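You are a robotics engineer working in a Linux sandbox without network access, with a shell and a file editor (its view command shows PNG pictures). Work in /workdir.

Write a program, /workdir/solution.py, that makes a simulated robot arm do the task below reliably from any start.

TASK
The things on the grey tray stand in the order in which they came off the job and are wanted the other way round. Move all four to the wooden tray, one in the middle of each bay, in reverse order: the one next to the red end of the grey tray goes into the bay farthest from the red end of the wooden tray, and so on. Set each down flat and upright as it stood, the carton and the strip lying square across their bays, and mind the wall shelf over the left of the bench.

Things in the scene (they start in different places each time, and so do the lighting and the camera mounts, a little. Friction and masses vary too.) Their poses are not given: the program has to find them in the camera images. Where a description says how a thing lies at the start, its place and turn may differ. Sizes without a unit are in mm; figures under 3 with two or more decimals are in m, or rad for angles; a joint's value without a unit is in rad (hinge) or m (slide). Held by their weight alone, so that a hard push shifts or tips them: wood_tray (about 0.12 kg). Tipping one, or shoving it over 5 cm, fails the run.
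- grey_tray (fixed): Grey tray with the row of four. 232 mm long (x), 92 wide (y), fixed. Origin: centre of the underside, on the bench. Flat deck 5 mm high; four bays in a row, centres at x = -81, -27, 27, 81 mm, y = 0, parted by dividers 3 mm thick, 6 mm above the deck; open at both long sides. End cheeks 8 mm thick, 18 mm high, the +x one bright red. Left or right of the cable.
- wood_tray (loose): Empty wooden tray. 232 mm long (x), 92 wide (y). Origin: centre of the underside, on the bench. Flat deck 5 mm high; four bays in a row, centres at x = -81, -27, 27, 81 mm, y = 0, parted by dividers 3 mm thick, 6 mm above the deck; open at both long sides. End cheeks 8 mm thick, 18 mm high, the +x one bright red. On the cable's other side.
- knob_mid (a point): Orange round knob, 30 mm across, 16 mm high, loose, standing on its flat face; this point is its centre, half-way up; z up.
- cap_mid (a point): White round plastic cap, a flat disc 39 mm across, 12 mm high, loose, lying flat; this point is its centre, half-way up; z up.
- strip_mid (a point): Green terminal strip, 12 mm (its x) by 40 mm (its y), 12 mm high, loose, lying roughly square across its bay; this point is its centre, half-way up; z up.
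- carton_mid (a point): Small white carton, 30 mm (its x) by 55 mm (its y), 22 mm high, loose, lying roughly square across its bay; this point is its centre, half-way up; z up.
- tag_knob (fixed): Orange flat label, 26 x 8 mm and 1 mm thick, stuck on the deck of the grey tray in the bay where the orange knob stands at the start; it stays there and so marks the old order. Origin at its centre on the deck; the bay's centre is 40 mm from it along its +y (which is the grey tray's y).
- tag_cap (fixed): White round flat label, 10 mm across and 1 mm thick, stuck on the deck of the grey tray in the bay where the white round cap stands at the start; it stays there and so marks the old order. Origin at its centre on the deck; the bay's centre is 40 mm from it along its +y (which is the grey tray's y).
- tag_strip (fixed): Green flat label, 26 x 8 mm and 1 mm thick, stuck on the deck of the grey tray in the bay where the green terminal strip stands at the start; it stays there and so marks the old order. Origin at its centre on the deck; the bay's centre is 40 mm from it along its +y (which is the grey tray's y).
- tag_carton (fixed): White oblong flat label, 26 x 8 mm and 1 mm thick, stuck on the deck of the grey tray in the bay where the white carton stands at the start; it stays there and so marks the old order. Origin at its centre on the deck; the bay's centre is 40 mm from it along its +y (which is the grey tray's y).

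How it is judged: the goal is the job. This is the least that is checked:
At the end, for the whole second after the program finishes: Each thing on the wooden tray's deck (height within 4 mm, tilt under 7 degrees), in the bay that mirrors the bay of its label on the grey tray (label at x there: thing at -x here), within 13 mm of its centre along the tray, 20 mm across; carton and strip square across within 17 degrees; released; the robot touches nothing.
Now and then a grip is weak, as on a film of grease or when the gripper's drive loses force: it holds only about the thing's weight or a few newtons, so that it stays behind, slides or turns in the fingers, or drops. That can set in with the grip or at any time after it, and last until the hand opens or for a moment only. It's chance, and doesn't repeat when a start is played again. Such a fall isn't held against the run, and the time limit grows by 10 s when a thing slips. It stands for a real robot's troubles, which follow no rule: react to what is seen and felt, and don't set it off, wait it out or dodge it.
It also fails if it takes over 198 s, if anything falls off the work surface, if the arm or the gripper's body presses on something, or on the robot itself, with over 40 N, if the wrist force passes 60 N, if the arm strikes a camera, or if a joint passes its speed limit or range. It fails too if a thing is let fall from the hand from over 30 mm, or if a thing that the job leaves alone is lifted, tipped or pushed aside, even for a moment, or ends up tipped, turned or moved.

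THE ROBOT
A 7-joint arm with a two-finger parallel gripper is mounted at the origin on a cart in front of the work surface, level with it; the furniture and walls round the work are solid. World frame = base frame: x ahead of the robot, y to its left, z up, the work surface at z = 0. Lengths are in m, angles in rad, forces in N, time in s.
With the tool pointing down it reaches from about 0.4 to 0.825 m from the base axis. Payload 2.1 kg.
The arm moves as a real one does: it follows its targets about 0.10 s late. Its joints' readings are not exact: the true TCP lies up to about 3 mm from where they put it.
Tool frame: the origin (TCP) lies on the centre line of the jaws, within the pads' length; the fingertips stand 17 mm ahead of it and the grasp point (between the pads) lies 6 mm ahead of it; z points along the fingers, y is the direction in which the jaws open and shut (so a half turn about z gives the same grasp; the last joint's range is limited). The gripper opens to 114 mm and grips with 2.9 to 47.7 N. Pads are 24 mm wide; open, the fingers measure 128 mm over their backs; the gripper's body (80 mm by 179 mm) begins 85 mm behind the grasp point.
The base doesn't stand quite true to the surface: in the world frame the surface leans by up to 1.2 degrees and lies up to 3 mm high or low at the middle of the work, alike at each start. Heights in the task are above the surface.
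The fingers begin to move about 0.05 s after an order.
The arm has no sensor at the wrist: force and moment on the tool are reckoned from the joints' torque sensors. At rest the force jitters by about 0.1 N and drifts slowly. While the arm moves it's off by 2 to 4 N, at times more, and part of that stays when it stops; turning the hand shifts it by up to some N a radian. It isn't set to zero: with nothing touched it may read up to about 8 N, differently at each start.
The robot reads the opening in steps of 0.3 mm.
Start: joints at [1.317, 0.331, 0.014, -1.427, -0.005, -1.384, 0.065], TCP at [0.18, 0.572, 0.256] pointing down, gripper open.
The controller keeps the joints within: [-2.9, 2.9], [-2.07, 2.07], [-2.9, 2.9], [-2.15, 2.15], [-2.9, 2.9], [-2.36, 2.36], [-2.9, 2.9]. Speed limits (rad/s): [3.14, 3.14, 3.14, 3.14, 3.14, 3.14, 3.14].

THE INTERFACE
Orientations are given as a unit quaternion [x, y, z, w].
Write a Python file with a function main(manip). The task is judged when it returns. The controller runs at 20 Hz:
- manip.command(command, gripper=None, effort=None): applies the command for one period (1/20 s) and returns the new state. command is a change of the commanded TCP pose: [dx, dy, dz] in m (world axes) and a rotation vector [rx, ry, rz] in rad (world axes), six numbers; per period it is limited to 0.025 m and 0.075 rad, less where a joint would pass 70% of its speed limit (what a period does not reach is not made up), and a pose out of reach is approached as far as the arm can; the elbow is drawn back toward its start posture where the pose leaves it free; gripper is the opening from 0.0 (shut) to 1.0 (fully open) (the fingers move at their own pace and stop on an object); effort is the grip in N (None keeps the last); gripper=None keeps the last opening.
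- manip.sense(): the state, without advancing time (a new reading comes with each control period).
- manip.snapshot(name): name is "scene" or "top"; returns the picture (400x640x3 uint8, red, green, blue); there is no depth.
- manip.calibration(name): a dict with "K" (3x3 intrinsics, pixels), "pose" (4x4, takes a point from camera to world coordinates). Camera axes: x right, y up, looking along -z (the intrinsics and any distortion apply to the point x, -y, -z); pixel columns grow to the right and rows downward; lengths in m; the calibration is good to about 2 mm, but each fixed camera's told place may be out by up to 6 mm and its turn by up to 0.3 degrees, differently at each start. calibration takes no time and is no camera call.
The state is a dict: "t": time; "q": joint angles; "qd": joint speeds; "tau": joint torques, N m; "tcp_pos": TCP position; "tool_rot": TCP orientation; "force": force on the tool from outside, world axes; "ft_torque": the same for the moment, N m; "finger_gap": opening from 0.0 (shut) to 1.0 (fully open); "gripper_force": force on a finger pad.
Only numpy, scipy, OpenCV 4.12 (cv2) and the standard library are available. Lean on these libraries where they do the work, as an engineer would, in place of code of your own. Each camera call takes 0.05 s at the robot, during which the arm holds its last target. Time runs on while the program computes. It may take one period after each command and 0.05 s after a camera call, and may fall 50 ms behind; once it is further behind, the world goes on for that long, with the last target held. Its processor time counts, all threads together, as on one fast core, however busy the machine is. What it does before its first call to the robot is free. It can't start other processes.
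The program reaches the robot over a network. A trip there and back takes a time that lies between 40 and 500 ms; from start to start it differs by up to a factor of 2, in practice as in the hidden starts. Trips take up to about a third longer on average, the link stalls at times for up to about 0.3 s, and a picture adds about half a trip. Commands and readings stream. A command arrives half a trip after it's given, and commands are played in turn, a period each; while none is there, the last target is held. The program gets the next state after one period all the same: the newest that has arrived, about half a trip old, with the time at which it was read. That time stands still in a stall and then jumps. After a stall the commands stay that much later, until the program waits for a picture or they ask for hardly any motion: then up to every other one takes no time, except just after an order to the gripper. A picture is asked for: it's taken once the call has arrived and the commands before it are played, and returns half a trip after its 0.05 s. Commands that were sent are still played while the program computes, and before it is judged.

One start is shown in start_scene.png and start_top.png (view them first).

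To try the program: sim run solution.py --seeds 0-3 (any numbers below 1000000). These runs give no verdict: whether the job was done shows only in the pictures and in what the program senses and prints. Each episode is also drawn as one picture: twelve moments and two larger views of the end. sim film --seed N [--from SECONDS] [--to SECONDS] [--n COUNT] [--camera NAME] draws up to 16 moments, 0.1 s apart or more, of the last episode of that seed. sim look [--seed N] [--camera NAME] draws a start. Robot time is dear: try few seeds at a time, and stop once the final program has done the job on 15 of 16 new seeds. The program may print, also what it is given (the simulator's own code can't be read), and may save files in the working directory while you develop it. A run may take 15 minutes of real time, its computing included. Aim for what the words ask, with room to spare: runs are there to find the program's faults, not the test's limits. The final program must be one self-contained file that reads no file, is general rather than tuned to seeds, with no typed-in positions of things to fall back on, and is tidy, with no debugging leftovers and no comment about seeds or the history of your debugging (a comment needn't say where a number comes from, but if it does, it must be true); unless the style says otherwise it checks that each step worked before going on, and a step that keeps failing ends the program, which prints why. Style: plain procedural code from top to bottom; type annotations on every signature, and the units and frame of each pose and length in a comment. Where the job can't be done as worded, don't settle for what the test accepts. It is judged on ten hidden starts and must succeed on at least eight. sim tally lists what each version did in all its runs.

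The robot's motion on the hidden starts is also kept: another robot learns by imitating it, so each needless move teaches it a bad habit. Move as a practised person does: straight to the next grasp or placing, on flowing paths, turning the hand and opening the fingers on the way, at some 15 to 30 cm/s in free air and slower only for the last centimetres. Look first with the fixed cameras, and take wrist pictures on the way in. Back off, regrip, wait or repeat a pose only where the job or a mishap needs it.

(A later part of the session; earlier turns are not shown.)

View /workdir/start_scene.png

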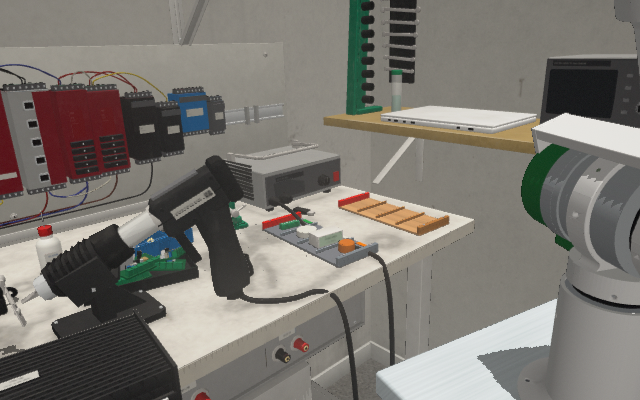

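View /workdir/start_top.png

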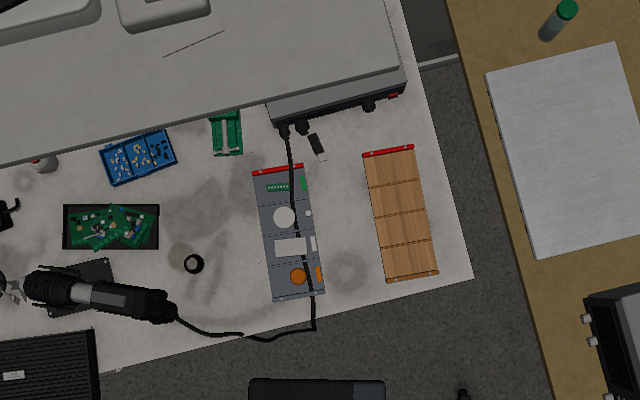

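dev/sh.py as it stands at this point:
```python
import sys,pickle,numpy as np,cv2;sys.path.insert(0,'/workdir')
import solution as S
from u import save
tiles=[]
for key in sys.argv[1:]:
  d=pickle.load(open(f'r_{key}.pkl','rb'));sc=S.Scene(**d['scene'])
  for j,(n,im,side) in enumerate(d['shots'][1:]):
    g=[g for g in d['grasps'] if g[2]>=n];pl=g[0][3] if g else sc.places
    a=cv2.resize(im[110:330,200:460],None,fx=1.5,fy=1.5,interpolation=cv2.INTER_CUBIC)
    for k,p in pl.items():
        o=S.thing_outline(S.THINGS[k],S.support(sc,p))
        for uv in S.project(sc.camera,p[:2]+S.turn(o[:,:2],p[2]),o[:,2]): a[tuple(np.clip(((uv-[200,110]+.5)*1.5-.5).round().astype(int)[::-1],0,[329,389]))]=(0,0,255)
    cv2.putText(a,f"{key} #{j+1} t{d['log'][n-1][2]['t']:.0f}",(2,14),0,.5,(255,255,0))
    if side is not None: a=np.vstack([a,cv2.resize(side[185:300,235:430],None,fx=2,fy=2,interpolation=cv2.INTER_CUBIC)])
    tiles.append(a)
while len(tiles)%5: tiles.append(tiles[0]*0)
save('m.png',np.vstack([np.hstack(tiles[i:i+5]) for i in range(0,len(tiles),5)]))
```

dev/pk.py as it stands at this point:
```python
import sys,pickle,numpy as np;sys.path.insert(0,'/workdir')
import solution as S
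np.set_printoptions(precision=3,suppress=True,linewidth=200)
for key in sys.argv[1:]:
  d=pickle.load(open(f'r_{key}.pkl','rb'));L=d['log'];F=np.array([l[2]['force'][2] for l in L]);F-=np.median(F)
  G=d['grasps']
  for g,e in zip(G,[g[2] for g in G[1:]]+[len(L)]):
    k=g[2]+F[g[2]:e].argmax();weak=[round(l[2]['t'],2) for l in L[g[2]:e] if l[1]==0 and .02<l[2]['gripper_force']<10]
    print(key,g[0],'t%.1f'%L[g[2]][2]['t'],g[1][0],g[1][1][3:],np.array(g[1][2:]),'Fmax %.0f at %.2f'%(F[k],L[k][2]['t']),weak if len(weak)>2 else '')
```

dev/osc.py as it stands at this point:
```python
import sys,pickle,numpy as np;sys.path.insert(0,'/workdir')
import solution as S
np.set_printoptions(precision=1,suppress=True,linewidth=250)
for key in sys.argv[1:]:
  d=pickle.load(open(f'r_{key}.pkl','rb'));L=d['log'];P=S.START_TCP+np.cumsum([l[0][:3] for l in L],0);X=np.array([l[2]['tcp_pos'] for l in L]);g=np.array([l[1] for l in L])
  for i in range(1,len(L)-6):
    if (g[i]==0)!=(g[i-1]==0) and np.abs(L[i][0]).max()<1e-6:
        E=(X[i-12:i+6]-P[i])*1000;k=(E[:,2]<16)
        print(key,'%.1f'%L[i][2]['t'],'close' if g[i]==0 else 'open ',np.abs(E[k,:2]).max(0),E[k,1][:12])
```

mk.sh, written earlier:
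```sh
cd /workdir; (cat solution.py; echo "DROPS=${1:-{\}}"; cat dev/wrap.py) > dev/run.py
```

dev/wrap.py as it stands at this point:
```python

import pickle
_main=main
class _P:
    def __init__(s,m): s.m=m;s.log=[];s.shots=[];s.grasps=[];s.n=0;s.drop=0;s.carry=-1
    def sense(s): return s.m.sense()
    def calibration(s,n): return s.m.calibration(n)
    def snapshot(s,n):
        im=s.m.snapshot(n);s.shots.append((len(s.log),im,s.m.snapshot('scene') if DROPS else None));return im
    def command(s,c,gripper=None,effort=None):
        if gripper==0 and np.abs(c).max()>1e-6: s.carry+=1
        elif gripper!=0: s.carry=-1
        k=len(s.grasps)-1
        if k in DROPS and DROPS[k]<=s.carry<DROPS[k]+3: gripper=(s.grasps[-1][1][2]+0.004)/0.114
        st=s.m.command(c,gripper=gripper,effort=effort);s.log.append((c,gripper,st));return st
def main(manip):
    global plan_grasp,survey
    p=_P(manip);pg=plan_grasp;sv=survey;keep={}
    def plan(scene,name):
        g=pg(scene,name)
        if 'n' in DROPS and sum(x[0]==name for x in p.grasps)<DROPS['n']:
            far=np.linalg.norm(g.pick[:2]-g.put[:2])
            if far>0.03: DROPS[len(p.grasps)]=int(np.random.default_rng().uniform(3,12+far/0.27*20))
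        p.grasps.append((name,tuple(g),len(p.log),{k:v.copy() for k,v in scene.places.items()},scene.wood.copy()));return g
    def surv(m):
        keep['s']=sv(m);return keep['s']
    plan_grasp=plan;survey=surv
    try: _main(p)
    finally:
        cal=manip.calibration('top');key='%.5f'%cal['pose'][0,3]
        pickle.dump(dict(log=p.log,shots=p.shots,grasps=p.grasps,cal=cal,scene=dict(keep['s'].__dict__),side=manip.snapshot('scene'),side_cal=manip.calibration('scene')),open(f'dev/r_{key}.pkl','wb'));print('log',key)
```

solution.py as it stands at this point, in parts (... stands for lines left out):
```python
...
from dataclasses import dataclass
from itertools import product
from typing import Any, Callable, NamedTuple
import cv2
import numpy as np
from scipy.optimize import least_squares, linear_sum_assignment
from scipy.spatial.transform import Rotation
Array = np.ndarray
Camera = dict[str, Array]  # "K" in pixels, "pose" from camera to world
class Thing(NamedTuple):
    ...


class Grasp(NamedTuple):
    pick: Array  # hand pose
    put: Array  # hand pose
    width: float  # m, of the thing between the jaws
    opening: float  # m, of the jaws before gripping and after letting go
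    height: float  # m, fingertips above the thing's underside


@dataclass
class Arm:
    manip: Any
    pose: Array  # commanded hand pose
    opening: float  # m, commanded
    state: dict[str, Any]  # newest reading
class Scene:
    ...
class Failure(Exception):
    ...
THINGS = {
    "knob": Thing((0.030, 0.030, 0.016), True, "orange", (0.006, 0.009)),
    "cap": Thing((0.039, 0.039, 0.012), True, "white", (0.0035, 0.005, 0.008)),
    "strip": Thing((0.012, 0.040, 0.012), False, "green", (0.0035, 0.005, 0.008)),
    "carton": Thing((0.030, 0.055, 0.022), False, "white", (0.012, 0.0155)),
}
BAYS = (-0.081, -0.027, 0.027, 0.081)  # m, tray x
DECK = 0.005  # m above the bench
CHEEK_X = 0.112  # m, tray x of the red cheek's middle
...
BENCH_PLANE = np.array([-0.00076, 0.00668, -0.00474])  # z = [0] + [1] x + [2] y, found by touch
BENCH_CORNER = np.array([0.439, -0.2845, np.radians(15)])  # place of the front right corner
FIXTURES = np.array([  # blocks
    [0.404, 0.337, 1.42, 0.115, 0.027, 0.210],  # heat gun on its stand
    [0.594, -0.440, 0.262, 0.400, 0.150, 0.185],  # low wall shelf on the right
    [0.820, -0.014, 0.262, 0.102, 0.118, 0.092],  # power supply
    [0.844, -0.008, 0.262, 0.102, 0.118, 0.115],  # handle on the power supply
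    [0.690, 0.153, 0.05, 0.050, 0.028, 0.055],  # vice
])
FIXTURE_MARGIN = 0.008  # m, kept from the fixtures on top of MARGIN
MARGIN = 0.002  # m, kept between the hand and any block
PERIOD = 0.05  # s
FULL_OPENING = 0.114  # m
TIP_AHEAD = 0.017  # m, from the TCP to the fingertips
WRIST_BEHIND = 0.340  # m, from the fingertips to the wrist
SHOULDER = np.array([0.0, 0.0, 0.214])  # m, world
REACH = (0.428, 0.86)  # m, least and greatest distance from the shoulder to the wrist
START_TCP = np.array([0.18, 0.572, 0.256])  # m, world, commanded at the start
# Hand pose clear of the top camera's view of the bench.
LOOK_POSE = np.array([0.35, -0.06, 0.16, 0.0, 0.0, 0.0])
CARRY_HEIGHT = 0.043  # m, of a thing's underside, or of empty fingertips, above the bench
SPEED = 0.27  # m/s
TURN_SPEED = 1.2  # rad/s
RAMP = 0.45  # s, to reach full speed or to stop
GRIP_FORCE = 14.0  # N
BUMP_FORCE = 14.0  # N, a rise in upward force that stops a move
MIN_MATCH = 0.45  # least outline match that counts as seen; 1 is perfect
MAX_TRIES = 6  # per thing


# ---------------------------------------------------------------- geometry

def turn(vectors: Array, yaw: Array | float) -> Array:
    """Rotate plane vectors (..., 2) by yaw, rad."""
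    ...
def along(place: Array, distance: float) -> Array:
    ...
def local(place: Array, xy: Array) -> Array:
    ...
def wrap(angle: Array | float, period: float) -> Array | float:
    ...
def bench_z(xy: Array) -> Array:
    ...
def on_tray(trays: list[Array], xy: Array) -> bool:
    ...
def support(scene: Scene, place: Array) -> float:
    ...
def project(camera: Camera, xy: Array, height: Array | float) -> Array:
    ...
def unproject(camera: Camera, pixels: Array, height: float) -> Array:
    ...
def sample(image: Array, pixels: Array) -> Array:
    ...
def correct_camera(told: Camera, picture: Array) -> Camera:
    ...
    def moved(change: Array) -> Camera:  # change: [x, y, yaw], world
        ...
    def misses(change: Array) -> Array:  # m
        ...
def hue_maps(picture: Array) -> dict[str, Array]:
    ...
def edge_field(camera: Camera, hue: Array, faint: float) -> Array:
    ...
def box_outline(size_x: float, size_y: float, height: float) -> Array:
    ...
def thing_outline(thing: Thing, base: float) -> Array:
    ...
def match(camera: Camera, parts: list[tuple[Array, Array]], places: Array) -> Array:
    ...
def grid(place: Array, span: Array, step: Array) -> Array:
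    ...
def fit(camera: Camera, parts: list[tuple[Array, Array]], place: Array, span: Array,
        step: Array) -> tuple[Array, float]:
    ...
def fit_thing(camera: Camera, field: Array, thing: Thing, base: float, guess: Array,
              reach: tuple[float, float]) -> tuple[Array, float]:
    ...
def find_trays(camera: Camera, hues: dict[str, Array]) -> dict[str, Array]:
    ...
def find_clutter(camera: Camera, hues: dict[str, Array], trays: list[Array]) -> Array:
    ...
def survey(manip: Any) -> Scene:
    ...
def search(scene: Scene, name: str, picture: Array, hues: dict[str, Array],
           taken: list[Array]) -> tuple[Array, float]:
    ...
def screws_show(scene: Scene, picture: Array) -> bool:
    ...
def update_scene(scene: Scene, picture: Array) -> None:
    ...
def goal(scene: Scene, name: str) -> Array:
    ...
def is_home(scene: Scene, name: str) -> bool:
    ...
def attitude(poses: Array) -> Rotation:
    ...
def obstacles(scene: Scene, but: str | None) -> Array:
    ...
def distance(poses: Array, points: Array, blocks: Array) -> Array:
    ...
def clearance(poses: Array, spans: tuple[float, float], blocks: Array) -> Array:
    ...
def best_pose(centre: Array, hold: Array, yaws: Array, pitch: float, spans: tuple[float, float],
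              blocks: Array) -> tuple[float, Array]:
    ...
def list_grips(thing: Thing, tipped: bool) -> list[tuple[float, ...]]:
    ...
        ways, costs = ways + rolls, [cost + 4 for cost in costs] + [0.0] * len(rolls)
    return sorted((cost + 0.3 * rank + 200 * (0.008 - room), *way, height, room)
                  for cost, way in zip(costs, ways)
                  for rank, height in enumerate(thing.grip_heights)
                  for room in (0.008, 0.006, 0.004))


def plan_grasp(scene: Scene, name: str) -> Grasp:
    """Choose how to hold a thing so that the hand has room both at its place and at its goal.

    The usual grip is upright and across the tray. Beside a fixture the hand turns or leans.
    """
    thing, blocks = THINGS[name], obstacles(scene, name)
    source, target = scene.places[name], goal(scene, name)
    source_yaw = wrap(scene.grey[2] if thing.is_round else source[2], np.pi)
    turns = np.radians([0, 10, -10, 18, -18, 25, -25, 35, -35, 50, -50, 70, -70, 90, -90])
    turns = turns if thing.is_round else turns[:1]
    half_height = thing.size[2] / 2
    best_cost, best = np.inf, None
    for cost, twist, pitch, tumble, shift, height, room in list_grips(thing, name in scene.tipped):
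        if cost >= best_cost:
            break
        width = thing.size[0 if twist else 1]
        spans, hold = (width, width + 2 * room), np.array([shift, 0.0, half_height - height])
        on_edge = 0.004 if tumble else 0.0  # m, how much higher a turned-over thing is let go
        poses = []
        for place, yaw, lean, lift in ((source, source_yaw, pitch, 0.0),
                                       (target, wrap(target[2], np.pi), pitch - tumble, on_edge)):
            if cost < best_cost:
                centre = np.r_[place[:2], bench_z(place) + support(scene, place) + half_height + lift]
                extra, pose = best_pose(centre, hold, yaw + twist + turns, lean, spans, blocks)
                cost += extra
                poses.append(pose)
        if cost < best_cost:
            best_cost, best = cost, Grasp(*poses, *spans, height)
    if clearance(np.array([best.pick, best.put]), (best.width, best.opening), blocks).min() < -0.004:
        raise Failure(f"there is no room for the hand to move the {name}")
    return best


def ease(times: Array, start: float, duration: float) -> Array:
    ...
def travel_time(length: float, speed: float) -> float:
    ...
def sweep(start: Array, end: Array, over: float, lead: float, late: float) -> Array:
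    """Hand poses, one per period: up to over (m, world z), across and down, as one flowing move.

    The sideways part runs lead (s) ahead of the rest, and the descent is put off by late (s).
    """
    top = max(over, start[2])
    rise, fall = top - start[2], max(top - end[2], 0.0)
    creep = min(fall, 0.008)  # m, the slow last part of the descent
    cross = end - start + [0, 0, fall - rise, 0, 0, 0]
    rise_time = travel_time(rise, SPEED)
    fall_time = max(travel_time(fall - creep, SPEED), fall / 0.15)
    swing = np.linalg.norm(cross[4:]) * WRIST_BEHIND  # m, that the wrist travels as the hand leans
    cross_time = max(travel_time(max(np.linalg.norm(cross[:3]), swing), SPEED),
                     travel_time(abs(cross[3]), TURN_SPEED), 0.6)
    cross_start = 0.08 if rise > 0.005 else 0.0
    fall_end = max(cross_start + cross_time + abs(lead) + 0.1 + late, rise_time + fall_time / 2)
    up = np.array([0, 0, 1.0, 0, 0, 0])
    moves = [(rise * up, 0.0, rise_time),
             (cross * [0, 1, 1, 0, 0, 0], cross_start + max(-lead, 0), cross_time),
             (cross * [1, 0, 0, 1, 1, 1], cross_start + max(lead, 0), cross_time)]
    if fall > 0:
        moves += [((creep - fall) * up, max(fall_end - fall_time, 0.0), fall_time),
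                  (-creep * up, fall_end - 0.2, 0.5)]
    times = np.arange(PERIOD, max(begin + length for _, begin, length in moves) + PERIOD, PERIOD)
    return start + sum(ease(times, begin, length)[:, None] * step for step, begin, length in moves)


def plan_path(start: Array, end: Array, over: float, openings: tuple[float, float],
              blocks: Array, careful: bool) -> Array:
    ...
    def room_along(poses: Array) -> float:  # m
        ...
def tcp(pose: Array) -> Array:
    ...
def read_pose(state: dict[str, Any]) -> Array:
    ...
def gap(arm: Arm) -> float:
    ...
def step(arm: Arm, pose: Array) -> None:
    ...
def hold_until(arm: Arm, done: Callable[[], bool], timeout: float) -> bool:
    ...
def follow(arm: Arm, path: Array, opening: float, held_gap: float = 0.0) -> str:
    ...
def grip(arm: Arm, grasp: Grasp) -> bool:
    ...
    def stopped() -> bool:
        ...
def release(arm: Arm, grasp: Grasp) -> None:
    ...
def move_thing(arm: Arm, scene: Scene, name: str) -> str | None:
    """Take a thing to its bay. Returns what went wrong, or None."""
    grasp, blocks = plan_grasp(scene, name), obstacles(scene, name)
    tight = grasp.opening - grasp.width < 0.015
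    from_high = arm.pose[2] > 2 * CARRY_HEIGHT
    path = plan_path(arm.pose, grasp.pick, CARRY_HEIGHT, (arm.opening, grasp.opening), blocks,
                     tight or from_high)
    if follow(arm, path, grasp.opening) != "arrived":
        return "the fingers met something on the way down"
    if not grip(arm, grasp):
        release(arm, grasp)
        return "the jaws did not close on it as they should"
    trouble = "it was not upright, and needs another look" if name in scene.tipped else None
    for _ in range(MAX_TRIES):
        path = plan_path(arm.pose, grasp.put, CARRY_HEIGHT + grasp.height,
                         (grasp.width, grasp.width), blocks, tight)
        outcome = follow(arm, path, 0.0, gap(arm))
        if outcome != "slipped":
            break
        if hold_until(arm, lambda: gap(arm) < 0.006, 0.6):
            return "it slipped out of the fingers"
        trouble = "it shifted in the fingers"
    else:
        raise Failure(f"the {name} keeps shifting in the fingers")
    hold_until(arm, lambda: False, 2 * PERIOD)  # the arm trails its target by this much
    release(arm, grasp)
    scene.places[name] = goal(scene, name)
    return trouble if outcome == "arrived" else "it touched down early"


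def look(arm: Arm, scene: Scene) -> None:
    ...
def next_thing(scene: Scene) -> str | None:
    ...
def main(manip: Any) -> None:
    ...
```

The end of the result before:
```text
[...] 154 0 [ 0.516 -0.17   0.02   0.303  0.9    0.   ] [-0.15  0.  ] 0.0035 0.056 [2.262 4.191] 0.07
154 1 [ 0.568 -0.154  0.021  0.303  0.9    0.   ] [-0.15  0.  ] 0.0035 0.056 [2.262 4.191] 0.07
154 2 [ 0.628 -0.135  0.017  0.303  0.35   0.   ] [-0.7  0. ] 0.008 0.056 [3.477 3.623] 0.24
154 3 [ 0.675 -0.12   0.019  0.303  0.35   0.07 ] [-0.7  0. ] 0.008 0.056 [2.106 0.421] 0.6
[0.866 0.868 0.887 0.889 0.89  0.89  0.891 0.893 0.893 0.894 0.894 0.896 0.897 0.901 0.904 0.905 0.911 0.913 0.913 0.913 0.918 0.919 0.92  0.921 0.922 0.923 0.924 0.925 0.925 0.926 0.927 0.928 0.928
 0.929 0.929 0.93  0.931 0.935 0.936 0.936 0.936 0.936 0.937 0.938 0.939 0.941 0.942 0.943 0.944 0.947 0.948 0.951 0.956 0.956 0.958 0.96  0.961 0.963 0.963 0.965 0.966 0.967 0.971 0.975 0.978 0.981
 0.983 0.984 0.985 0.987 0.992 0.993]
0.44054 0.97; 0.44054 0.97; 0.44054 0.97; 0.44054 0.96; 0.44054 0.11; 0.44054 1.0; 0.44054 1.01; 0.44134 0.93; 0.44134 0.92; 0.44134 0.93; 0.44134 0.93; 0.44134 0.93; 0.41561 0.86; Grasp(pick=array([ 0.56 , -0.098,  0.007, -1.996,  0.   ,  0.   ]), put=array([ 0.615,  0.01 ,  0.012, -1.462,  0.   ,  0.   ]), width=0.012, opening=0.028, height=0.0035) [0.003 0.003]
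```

```bash
cd /workdir; python3 - <<'E'
s=open('solution.py').read()
def rep(a,b):
    global s
    assert s.count(a)==1,a
    s=s.replace(a,b)
def between(a,b,new):
    global s
    i=s.index(a);j=s.index(b);s=s[:i]+new+s[j:]
rep("MAX_TRIES = 6","MAX_TRIES = 8")
rep('''    height: float  # m, fingertips above the thing's underside
''','''    height: float  # m, fingertips above the thing's underside
    target: Array  # place where the thing is put
''')
between("def plan_grasp(","def ease(",'''def best_grasp(scene: Scene, name: str, target: Array, blocks: Array) -> tuple[float, Grasp]:
    """Cost and grasp that leave the hand room both at a thing's place and at a target place."""
    thing, source, tipped = THINGS[name], scene.places[name], name in scene.tipped
    source_yaw = wrap(scene.grey[2] if thing.is_round else source[2], np.pi)
    turns = np.radians([0, 10, -10, 18, -18, 25, -25, 35, -35, 50, -50, 70, -70, 90, -90])
    turns = turns if thing.is_round else turns[:1]
    half_height = thing.size[2] / 2
    must_tumble = tipped and np.linalg.norm(source[:2] - target[:2]) < 0.015
    best_cost, best = np.inf, None
    for cost, twist, pitch, tumble, shift, height, room in list_grips(thing, tipped):
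        if cost >= best_cost:
            break
        if must_tumble and not tumble:
            continue
        width = thing.size[0 if twist else 1]
        spans, hold = (width, width + 2 * room), np.array([shift, 0.0, half_height - height])
        on_edge = 0.004 if tumble else 0.0  # m, how much higher a turned-over thing is let go
        poses = []
        for place, yaw, lean, lift in ((source, source_yaw, pitch, 0.0),
                                       (target, wrap(target[2], np.pi), pitch - tumble, on_edge)):
            if cost < best_cost:
                centre = np.r_[place[:2], bench_z(place) + support(scene, place) + half_height + lift]
                extra, pose = best_pose(centre, hold, yaw + twist + turns, lean, spans, blocks)
                cost += extra
                poses.append(pose)
        if cost < best_cost:
            best_cost, best = cost, Grasp(*poses, *spans, height, target)
    return best_cost, best


def plan_grasp(scene: Scene, name: str) -> Grasp:
    """Choose how to move a thing: as a rule with the hand upright and the jaws across the tray.

    Beside a fixture the hand turns or leans. A tipped thing is turned over in its new bay, or in
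    its old one if there is more room there.
    """
    blocks = obstacles(scene, name)
    cost, grasp = best_grasp(scene, name, goal(scene, name), blocks)
    if name in scene.tipped and cost > 3:
        old_bay = along(scene.grey, -BAYS[scene.bays[name]])
        other_cost, other = best_grasp(scene, name, old_bay, blocks)
        grasp = other if other_cost < cost else grasp
    ends = np.array([grasp.pick, grasp.put])
    if clearance(ends, (grasp.width, grasp.opening), blocks).min() < -0.004:
        raise Failure(f"there is no room for the hand to move the {name}")
    return grasp


''')
rep("    scene.places[name] = goal(scene, name)\n","    scene.places[name] = grasp.target\n")
rep('"it was not upright, and needs another look"','"it was lying on its side"')
open('solution.py','w').write(s)
s=open('dev/wrap.py').read()
rep("keep['s']=sv(m);return","keep['s']=sv(m);keep['s'].tipped=set(DROPS.get('tip',[]));return")
rep("tuple(g),len","tuple(g)[:5],len")
open('dev/wrap.py','w').write(s)
E
sh dev/mk.sh "{'tip':['strip']}"; sim run dev/run.py --seeds 0,3,5
```

```text
seed 0: ran (52.92 s, 0.48 s of it while the program computed)
  peaks (forces smoothed over 0.04 s; joint_speed as a share of its limit): {'wrist_N': 4.86, 'joint_speed': 0.78}
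  printed:
    6.8 s, knob: set down
    12.1 s, strip: it was lying on its side
    20.0 s, strip: it was lying on its side
    28.7 s, strip: it was lying on its side
    37.4 s, strip: it was lying on its side
    44.8 s, cap: set down
    49.2 s, carton: set down
    knob: seen in bay 4, +0.2 mm along, +0.5 mm across
    cap: seen in bay 2, -0.1 mm along, +0.6 mm across
    strip: seen in bay 3, -4.7 mm along, -0.2 mm across
    carton: seen in bay 1, -0.4 mm along, +0.6 mm across
    Done: all four stand on the wooden tray in reverse order.
    log 0.43934
seed 3: ran (69.21 s, 2.53 s of it while the program computed)
  peaks (forces smoothed over 0.04 s; joint_speed as a share of its limit): {'wrist_N': 5.83, 'joint_speed': 0.62}
  printed:
    8.6 s, knob: set down
    14.5 s, carton: set down
    20.4 s, cap: set down
    26.8 s, strip: it was lying on its side
    36.2 s, strip: it was lying on its side
    45.6 s, strip: it was lying on its side
    55.0 s, strip: it was lying on its side
    64.2 s, strip: set down
    knob: seen in bay 4, +1.6 mm along, +0.0 mm across
    cap: seen in bay 2, +0.5 mm along, +0.0 mm across
    strip: seen in bay 1, +0.1 mm along, -0.1 mm across
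    carton: seen in bay 3, +0.5 mm along, +0.0 mm across
    Done: all four stand on the wooden tray in reverse order.
    log 0.44054
seed 5: ran (60.75 s, 0.61 s of it while the program computed)
  peaks (forces smoothed over 0.04 s; joint_speed as a share of its limit): {'wrist_N': 5.73, 'joint_speed': 0.38}
  printed:
    8.5 s, strip: it was lying on its side
    14.6 s, strip: it slipped out of the fingers
    22.7 s, strip: it was lying on its side
    31.0 s, strip: it was lying on its side
    39.5 s, strip: it was lying on its side
    47.0 s, carton: set down
    51.5 s, cap: set down
    56.7 s, knob: set down
    knob: seen in bay 1, +1.1 mm along, -1.0 mm across
    cap: seen in bay 2, +0.3 mm along, -1.5 mm across
    strip: seen in bay 4, -4.9 mm along, -1.9 mm across
    carton: seen in bay 3, +0.7 mm along, -1.6 mm across
    Done: all four stand on the wooden tray in reverse order.
    log 0.41561
seed 0 drawn, picture: /workdir/pics/film_26_0.png
seed 3 drawn, picture: /workdir/pics/film_26_3.png
seed 5 drawn, picture: /workdir/pics/film_26_5.png
3 run
```

```bash
cd /workdir/dev; python3 sh.py 0.43934 0.44054 0.41561; python3 pk.py 0.41561; python3 osc.py 0.43934 0.44054 0.41561 | cut -c1-40; python3 - <<'E'
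import pickle,numpy as np
np.set_printoptions(precision=2,suppress=True)
for k in ('0.43934','0.44054','0.41561'):
    L=pickle.load(open(f'r_{k}.pkl','rb'))['log'];q=np.array([l[2]['q'] for l in L]);qd=np.abs([l[2]['qd'] for l in L]);print(q.min(0),q.max(0),qd.max(0),[round(L[i][2]['t'],1) for i in qd.argmax(0)])
E
```

View /workdir/pics/m.png

```text
0.41561 strip t0.8 [ 0.491 -0.197  0.02   0.204  0.9    0.   ] [ 0.109 -0.15   0.   ] [0.04  0.056 0.004] Fmax 3 at 7.76 
0.41561 strip t11.2 [0.601 0.026 0.018 0.097 0.5   0.   ] [ 0.105 -0.55   0.   ] [0.04  0.056 0.008] Fmax 2 at 11.96 [14.06, 14.11, 14.16, 14.21, 14.24, 14.31, 14.34]
0.41561 strip t17.1 [0.601 0.025 0.018 0.072 0.5   0.   ] [ 0.105 -0.55   0.   ] [0.04  0.056 0.008] Fmax 3 at 22.60 
0.41561 strip t25.4 [0.605 0.025 0.018 0.117 0.5   0.   ] [ 0.105 -0.55   0.   ] [0.04  0.056 0.008] Fmax 5 at 28.41 
0.41561 strip t33.8 [0.602 0.026 0.018 0.08  0.5   0.   ] [ 0.105 -0.55   0.   ] [0.04  0.056 0.008] Fmax 5 at 36.76 
0.41561 carton t42.1 [ 0.552 -0.186  0.021  0.241  0.     0.   ] [0.103 0.    0.   ] [0.055 0.071 0.012] Fmax 6 at 44.67 
0.41561 cap t47.0 [ 0.598 -0.177  0.013  0.166  0.     0.   ] [0.103 0.    0.   ] [0.039 0.055 0.004] Fmax 5 at 49.56 
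0.41561 knob t51.6 [ 0.652 -0.162  0.015  0.166  0.     0.   ] [0.103 0.    0.   ] [0.03  0.046 0.006] Fmax 10 at 54.42 
0.43934 4.2 close [0.5 1.4] [-1.4 -1.  -
0.43934 6.5 open  [0.8 1.2] [0.7 1.2 1.2
0.43934 9.0 close [1.3 1.7] [ 1.7  1.7  
0.43934 11.8 open  [2.2 0.7] [ 0.7  0.7 
0.43934 16.9 close [1.8 2.3] [ 2.3  2.1 
0.43934 19.7 open  [1.2 4.2] [-3.6 -4.1 
0.43934 25.2 close [8.3 0.6] [-0.  -0.2 
0.43934 28.2 open  [5.  4.9] [-4.6 -4.2 
0.43934 33.9 close [14.9  0.8] [-0.1 -0.
0.43934 37.0 open  [10.5  6.3] [-6.3 -5.
0.43934 42.3 close [21.3  2. ] [ 1.7  1.
0.43934 44.4 open  [17.4  3.2] [-3.2 -2.
0.43934 46.5 close [17.7  4.1] [-1.9 -1.
0.43934 48.8 open  [18.2  2.6] [-2.1 -2.
0.44054 5.1 close [0.5 1.1] [-1.1 -0.8 -
0.44054 8.1 open  [1.2 1.8] [ 1.8  1.3  
0.44054 10.9 close [2.5 1.2] [-1.2 -0.1 
0.44054 14.0 open  [1.3 3.1] [ 3.1  2.9 
0.44054 16.8 close [1.8 1.2] [0.3 0.9 1.
0.44054 19.9 open  [1.2 1.5] [1.5 1.3 1.
0.44054 23.3 close [1.3 1.5] [1.2 1.5 1.
0.44054 26.3 open  [2.1 3.2] [-3.2 -3.2 
0.44054 32.7 close [2.9 2.3] [2.3 1.7 1.
0.44054 35.8 open  [0.9 3.6] [-3.6 -3.6 
0.44054 42.1 close [3.4 2.5] [2.5 1.8 1.
0.44054 45.1 open  [0.9 3.6] [-3.6 -3.6 
0.44054 51.5 close [3.3 2.6] [2.6 2.1 1.
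0.44054 54.5 open  [0.8 3.7] [-3.7 -3.7 
0.44054 60.6 close [3.1 2.9] [2.9 2.3 1.
0.44054 63.8 open  [1.6 3.1] [3.1 2.9 2.
0.41561 5.1 close [0.6 0.8] [0.8 0.8 0.7
0.41561 8.1 open  [2.2 0.7] [ 0.4 -0.1  
0.41561 13.4 close [1. 5.] [5.  4.3 3.1 
0.41561 19.3 close [0.8 5.3] [5.3 4.5 3.
0.41561 22.3 open  [1.8 1.6] [1.6 1.  0.
0.41561 27.6 close [2.6 3.4] [3.4 2.9 2.
0.41561 30.6 open  [2.6 1.6] [ 1.6  1.1 
0.41561 35.9 close [2.5 3.5] [3.5 2.8 2.
0.41561 39.0 open  [2.4 1.1] [ 1.1  0.7 
0.41561 44.2 close [4.1 1.9] [1.9 1.7 1.
0.41561 46.5 open  [1.  1.1] [ 1.1  0.8 
0.41561 48.7 close [1.6 0.9] [0.3 0.8 0.
0.41561 51.1 open  [1.5 1.1] [ 1.1  0.9 
0.41561 53.4 close [1.4 0.8] [0.  0.7 0.
0.41561 56.0 open  [2.2 1.5] [ 1.5  1.3 
[-0.69 -0.11 -0.45 -2.13 -0.13 -1.93 -1.82] [ 1.32  0.99  0.36 -1.14  1.27 -0.3   0.14] [1.25 0.83 0.87 1.03 1.88 0.99 2.44] [20.9, 23.7, 20.9, 33.0, 19.0, 38.7, 29.8]
[-0.83 -0.13 -0.53 -2.14 -0.18 -1.65 -1.88] [ 1.32  0.88  0.58 -1.07  0.86 -0.19  0.55] [1.21 0.75 1.02 1.11 1.41 1.05 1.94] [25.8, 40.6, 25.8, 50.6, 35.2, 25.2, 27.9]
[-0.21 -0.11 -0.33 -2.14 -0.21 -1.91 -0.59] [ 1.32  1.    0.09 -1.1   0.17 -0.12  0.07] [0.59 0.86 0.32 1.18 0.35 1.17 0.75] [3.9, 34.6, 12.0, 18.4, 21.9, 29.9, 42.9]
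```

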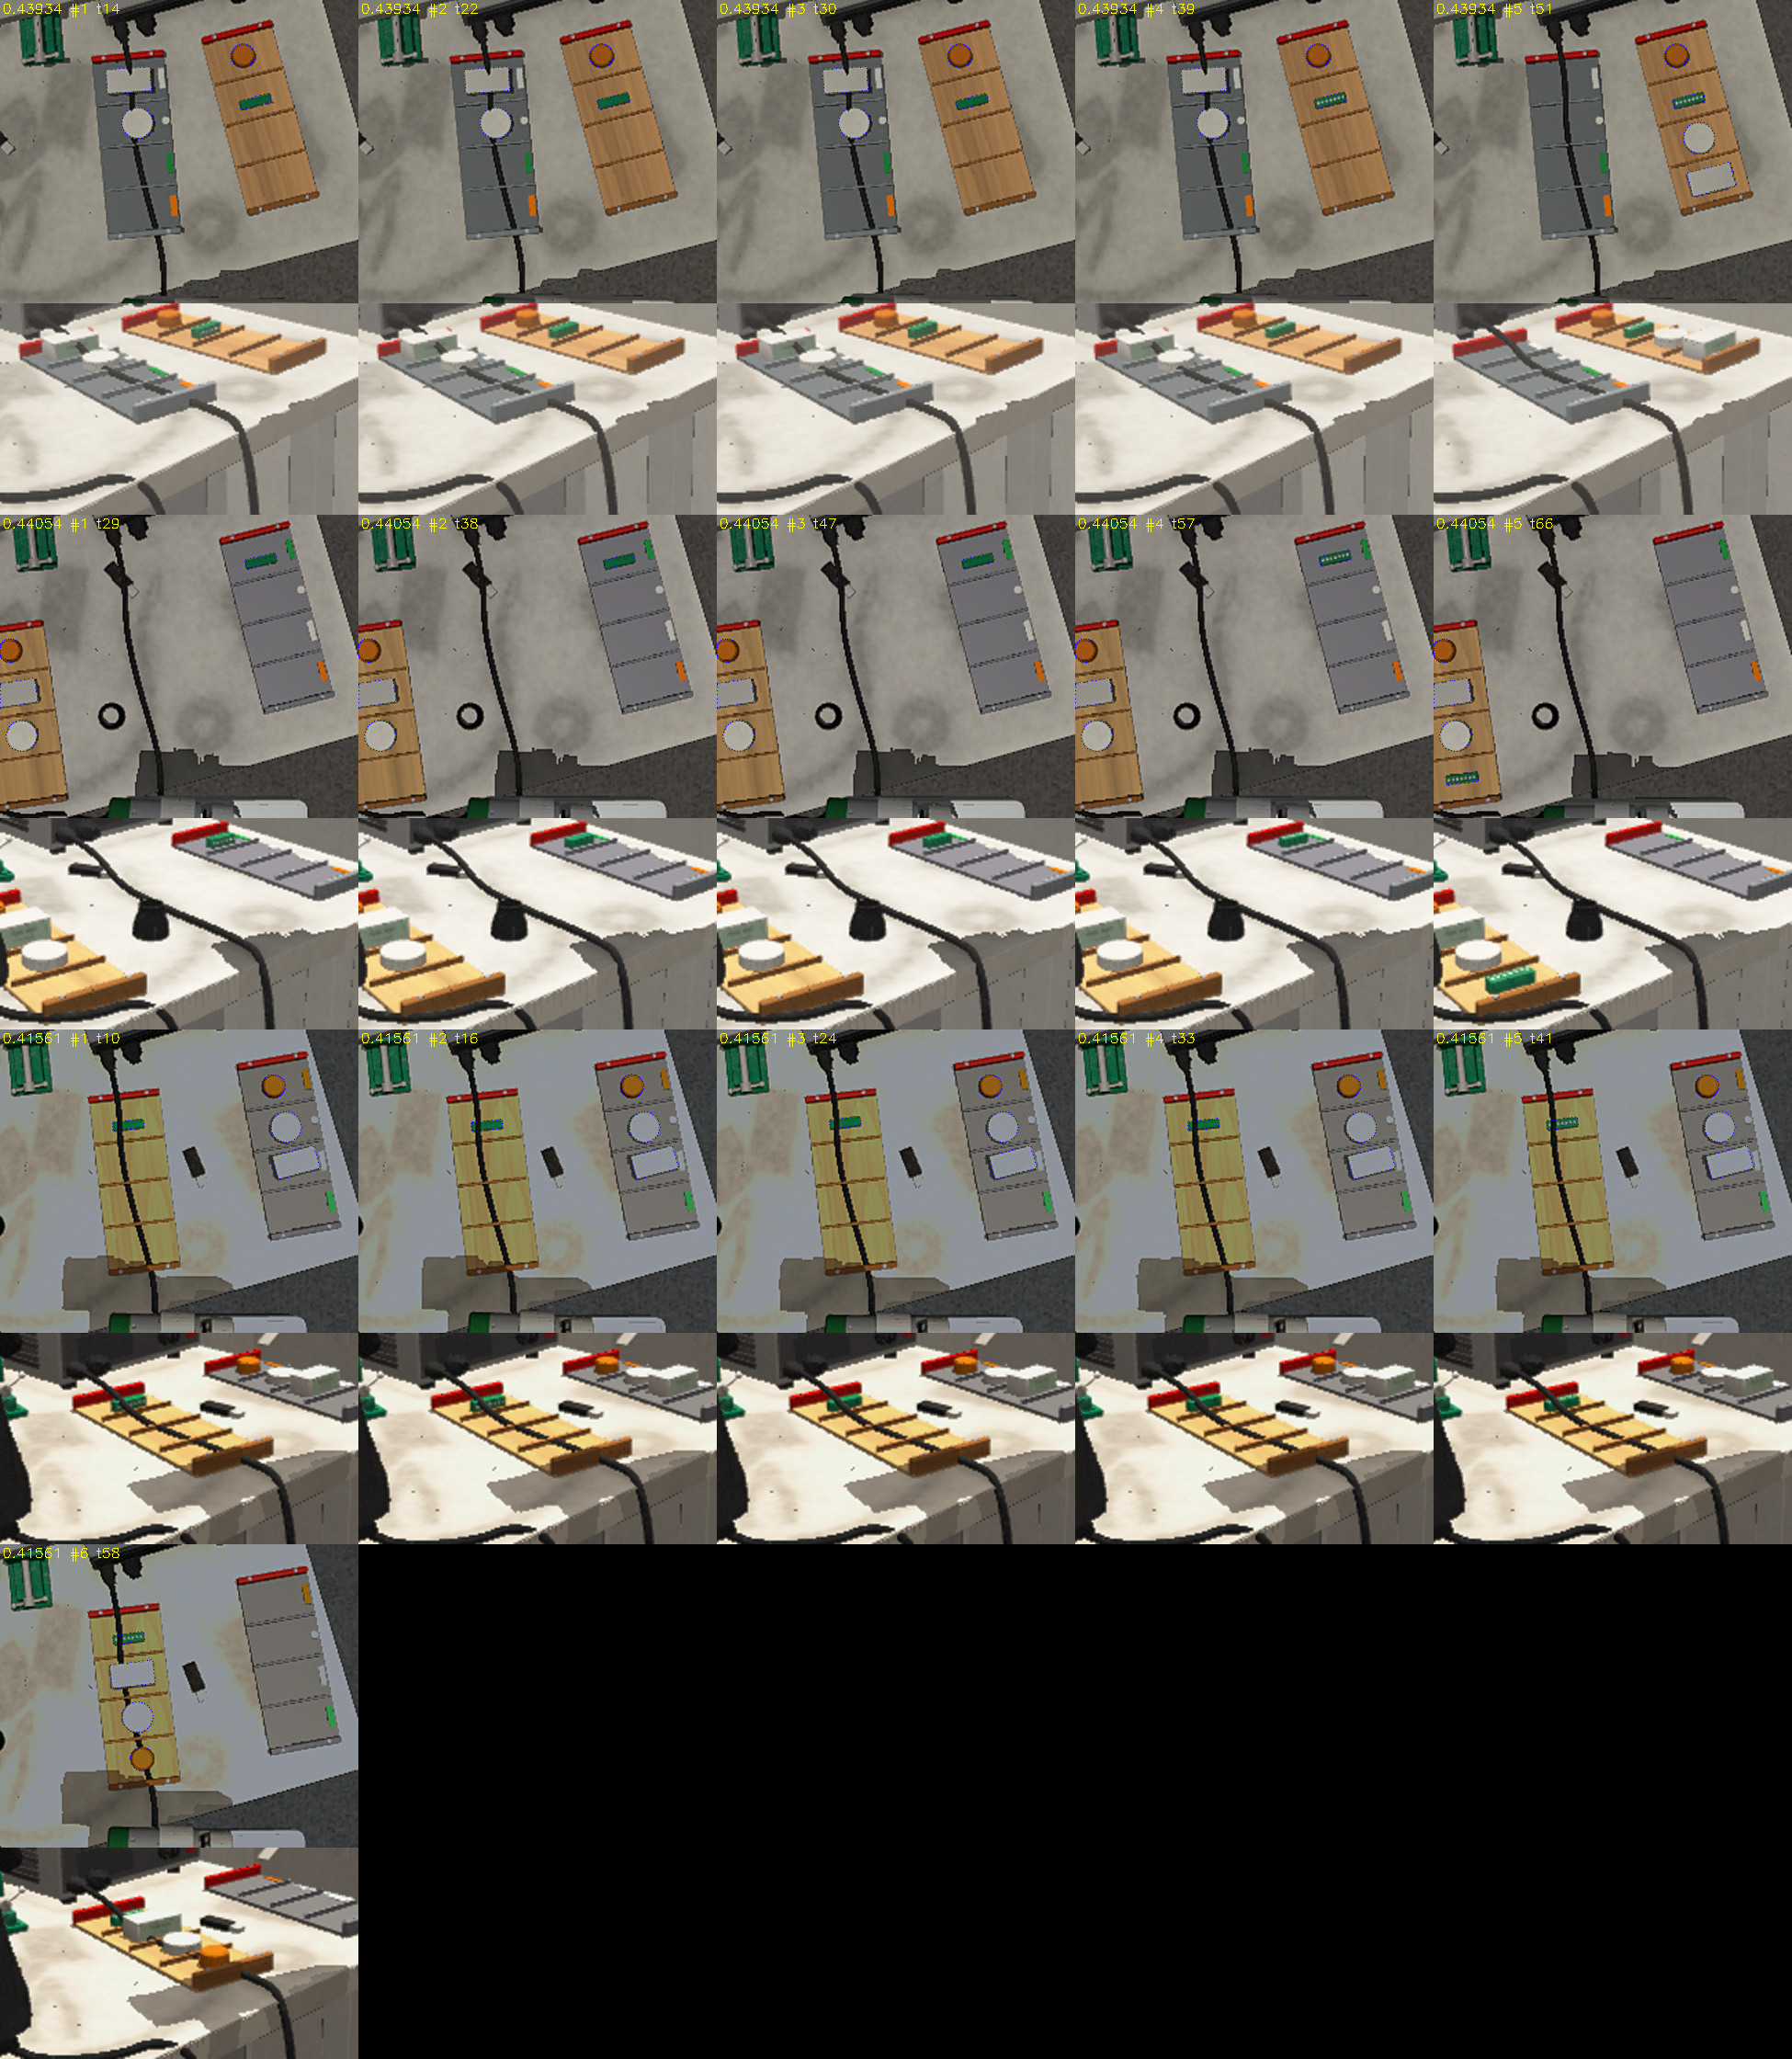

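```bash
cd /workdir; python3 - <<'E'
s=open('solution.py').read()
def rep(a,b):
    global s
    assert s.count(a)==1,a
    s=s.replace(a,b)
rep('''    swing = np.linalg.norm(cross[4:]) * WRIST_BEHIND  # m, that the wrist travels as the hand leans
    cross_time = max(travel_time(max(np.linalg.norm(cross[:3]), swing), SPEED),
                     travel_time(abs(cross[3]), TURN_SPEED), 0.6)''','''    cross_time = max(travel_time(np.linalg.norm(cross[:3]), SPEED),
                     travel_time(abs(cross[3]), TURN_SPEED),
                     travel_time(np.linalg.norm(cross[4:]), LEAN_SPEED), 0.6)''')
rep("TURN_SPEED = 1.2  # rad/s\n","TURN_SPEED = 1.2  # rad/s\nLEAN_SPEED = 0.4  # rad/s\n")
rep('''        on_edge = 0.004 if tumble else 0.0  # m, how much higher a turned-over thing is let go
        poses = []
        for place, yaw, lean, lift in ((source, source_yaw, pitch, 0.0),
                                       (target, wrap(target[2], np.pi), pitch - tumble, on_edge)):''','''        # A thing that is turned over is let go on its edge, from where it settles down and back.
        settle = 0.004 if tumble else 0.0  # m
        poses = []
        for place, yaw, lean, lift in ((source, source_yaw, pitch, 0.0),
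                                       (along(target, settle), target[2], pitch - tumble, settle)):''')
rep('''    source_yaw = wrap(scene.grey''','''    target = np.r_[target[:2], wrap(target[2], np.pi)]
    source_yaw = wrap(scene.grey''')
open('solution.py','w').write(s)
s=open('dev/wrap.py').read()
rep("uniform(3,12+far/0.27*20)","uniform(8,8+far/0.27*20)")
open('dev/wrap.py','w').write(s)
E
sh dev/mk.sh "{'n':1}"; sim run dev/run.py --seeds 6-9
```

```text
seed 6: ran (57.94 s, 0.88 s of it while the program computed)
  peaks (forces smoothed over 0.04 s; joint_speed as a share of its limit): {'wrist_N': 4.72, 'joint_speed': 0.22}
  printed:
    6.3 s, knob: it slipped out of the fingers
    13.5 s, knob: set down
    17.6 s, cap: it slipped out of the fingers
    23.6 s, cap: the jaws did not close on it as they should
    28.9 s, cap: the jaws did not close on it as they should
    33.9 s, cap: the jaws did not close on it as they should
    39.0 s, cap: the jaws did not close on it as they should
    44.1 s, cap: the jaws did not close on it as they should
    49.1 s, cap: the jaws did not close on it as they should
    54.1 s, cap: the jaws did not close on it as they should
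    Stopped: the cap is not in its bay after 8 tries.
    log 0.42339
seed 7: ran (53.61 s, 0.53 s of it while the program computed)
  peaks (forces smoothed over 0.04 s; joint_speed as a share of its limit): {'wrist_N': 30.09, 'joint_speed': 0.42}
  printed:
    7.8 s, cap: it slipped out of the fingers
    15.3 s, cap: set down
    19.7 s, carton: it slipped out of the fingers
    26.7 s, carton: set down
    30.4 s, knob: it slipped out of the fingers
    37.2 s, knob: set down
    41.0 s, strip: it slipped out of the fingers
    48.9 s, strip: set down
    knob: seen in bay 2, +0.3 mm along, -0.0 mm across
    cap: seen in bay 4, +0.5 mm along, -0.3 mm across
    strip: seen in bay 1, -0.7 mm along, -0.4 mm across
    carton: seen in bay 3, -0.4 mm along, -1.6 mm across
    Done: all four stand on the wooden tray in reverse order.
    log 0.44047
seed 8: ran (55.23 s, 1.9 s of it while the program computed)
  peaks (forces smoothed over 0.04 s; joint_speed as a share of its limit): {'wrist_N': 46.51, 'joint_speed': 0.26}
  printed:
    6.5 s, knob: it slipped out of the fingers
    13.7 s, knob: set down
    17.8 s, cap: it slipped out of the fingers
    21.9 s, cap: the fingers met something on the way down
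    27.0 s, cap: the jaws did not close on it as they should
    32.0 s, cap: the jaws did not close on it as they should
    36.9 s, cap: the jaws did not close on it as they should
    41.9 s, cap: the jaws did not close on it as they should
    46.8 s, cap: the jaws did not close on it as they should
    51.8 s, cap: the jaws did not close on it as they should
    Stopped: the cap is not in its bay after 8 tries.
    log 0.41452
seed 9: ran (98.08 s, 3.73 s of it while the program computed)
  peaks (forces smoothed over 0.04 s; joint_speed as a share of its limit): {'wrist_N': 4.96, 'joint_speed': 0.63}
  printed:
    7.2 s, knob: it slipped out of the fingers
    13.7 s, knob: it slipped out of the fingers
    20.8 s, knob: set down
    24.0 s, strip: it slipped out of the fingers
    31.1 s, strip: set down
    35.5 s, carton: it slipped out of the fingers
    41.3 s, carton: the jaws did not close on it as they should
    48.3 s, carton: set down
    52.9 s, cap: it slipped out of the fingers
    58.9 s, cap: the jaws did not close on it as they should
    64.8 s, cap: the jaws did not close on it as they should
    70.9 s, cap: the jaws did not close on it as they should
    76.8 s, cap: the jaws did not close on it as they should
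    82.7 s, cap: the jaws did not close on it as they should
    88.4 s, cap: the jaws did not close on it as they should
    94.2 s, cap: the jaws did not close on it as they should
    Stopped: the cap is not in its bay after 8 tries.
    log 0.41323
seed 6 drawn, picture: /workdir/pics/film_30_6.png
seed 7 drawn, picture: /workdir/pics/film_30_7.png
seed 8 drawn, picture: /workdir/pics/film_30_8.png
seed 9 drawn, picture: /workdir/pics/film_30_9.png
4 run
```

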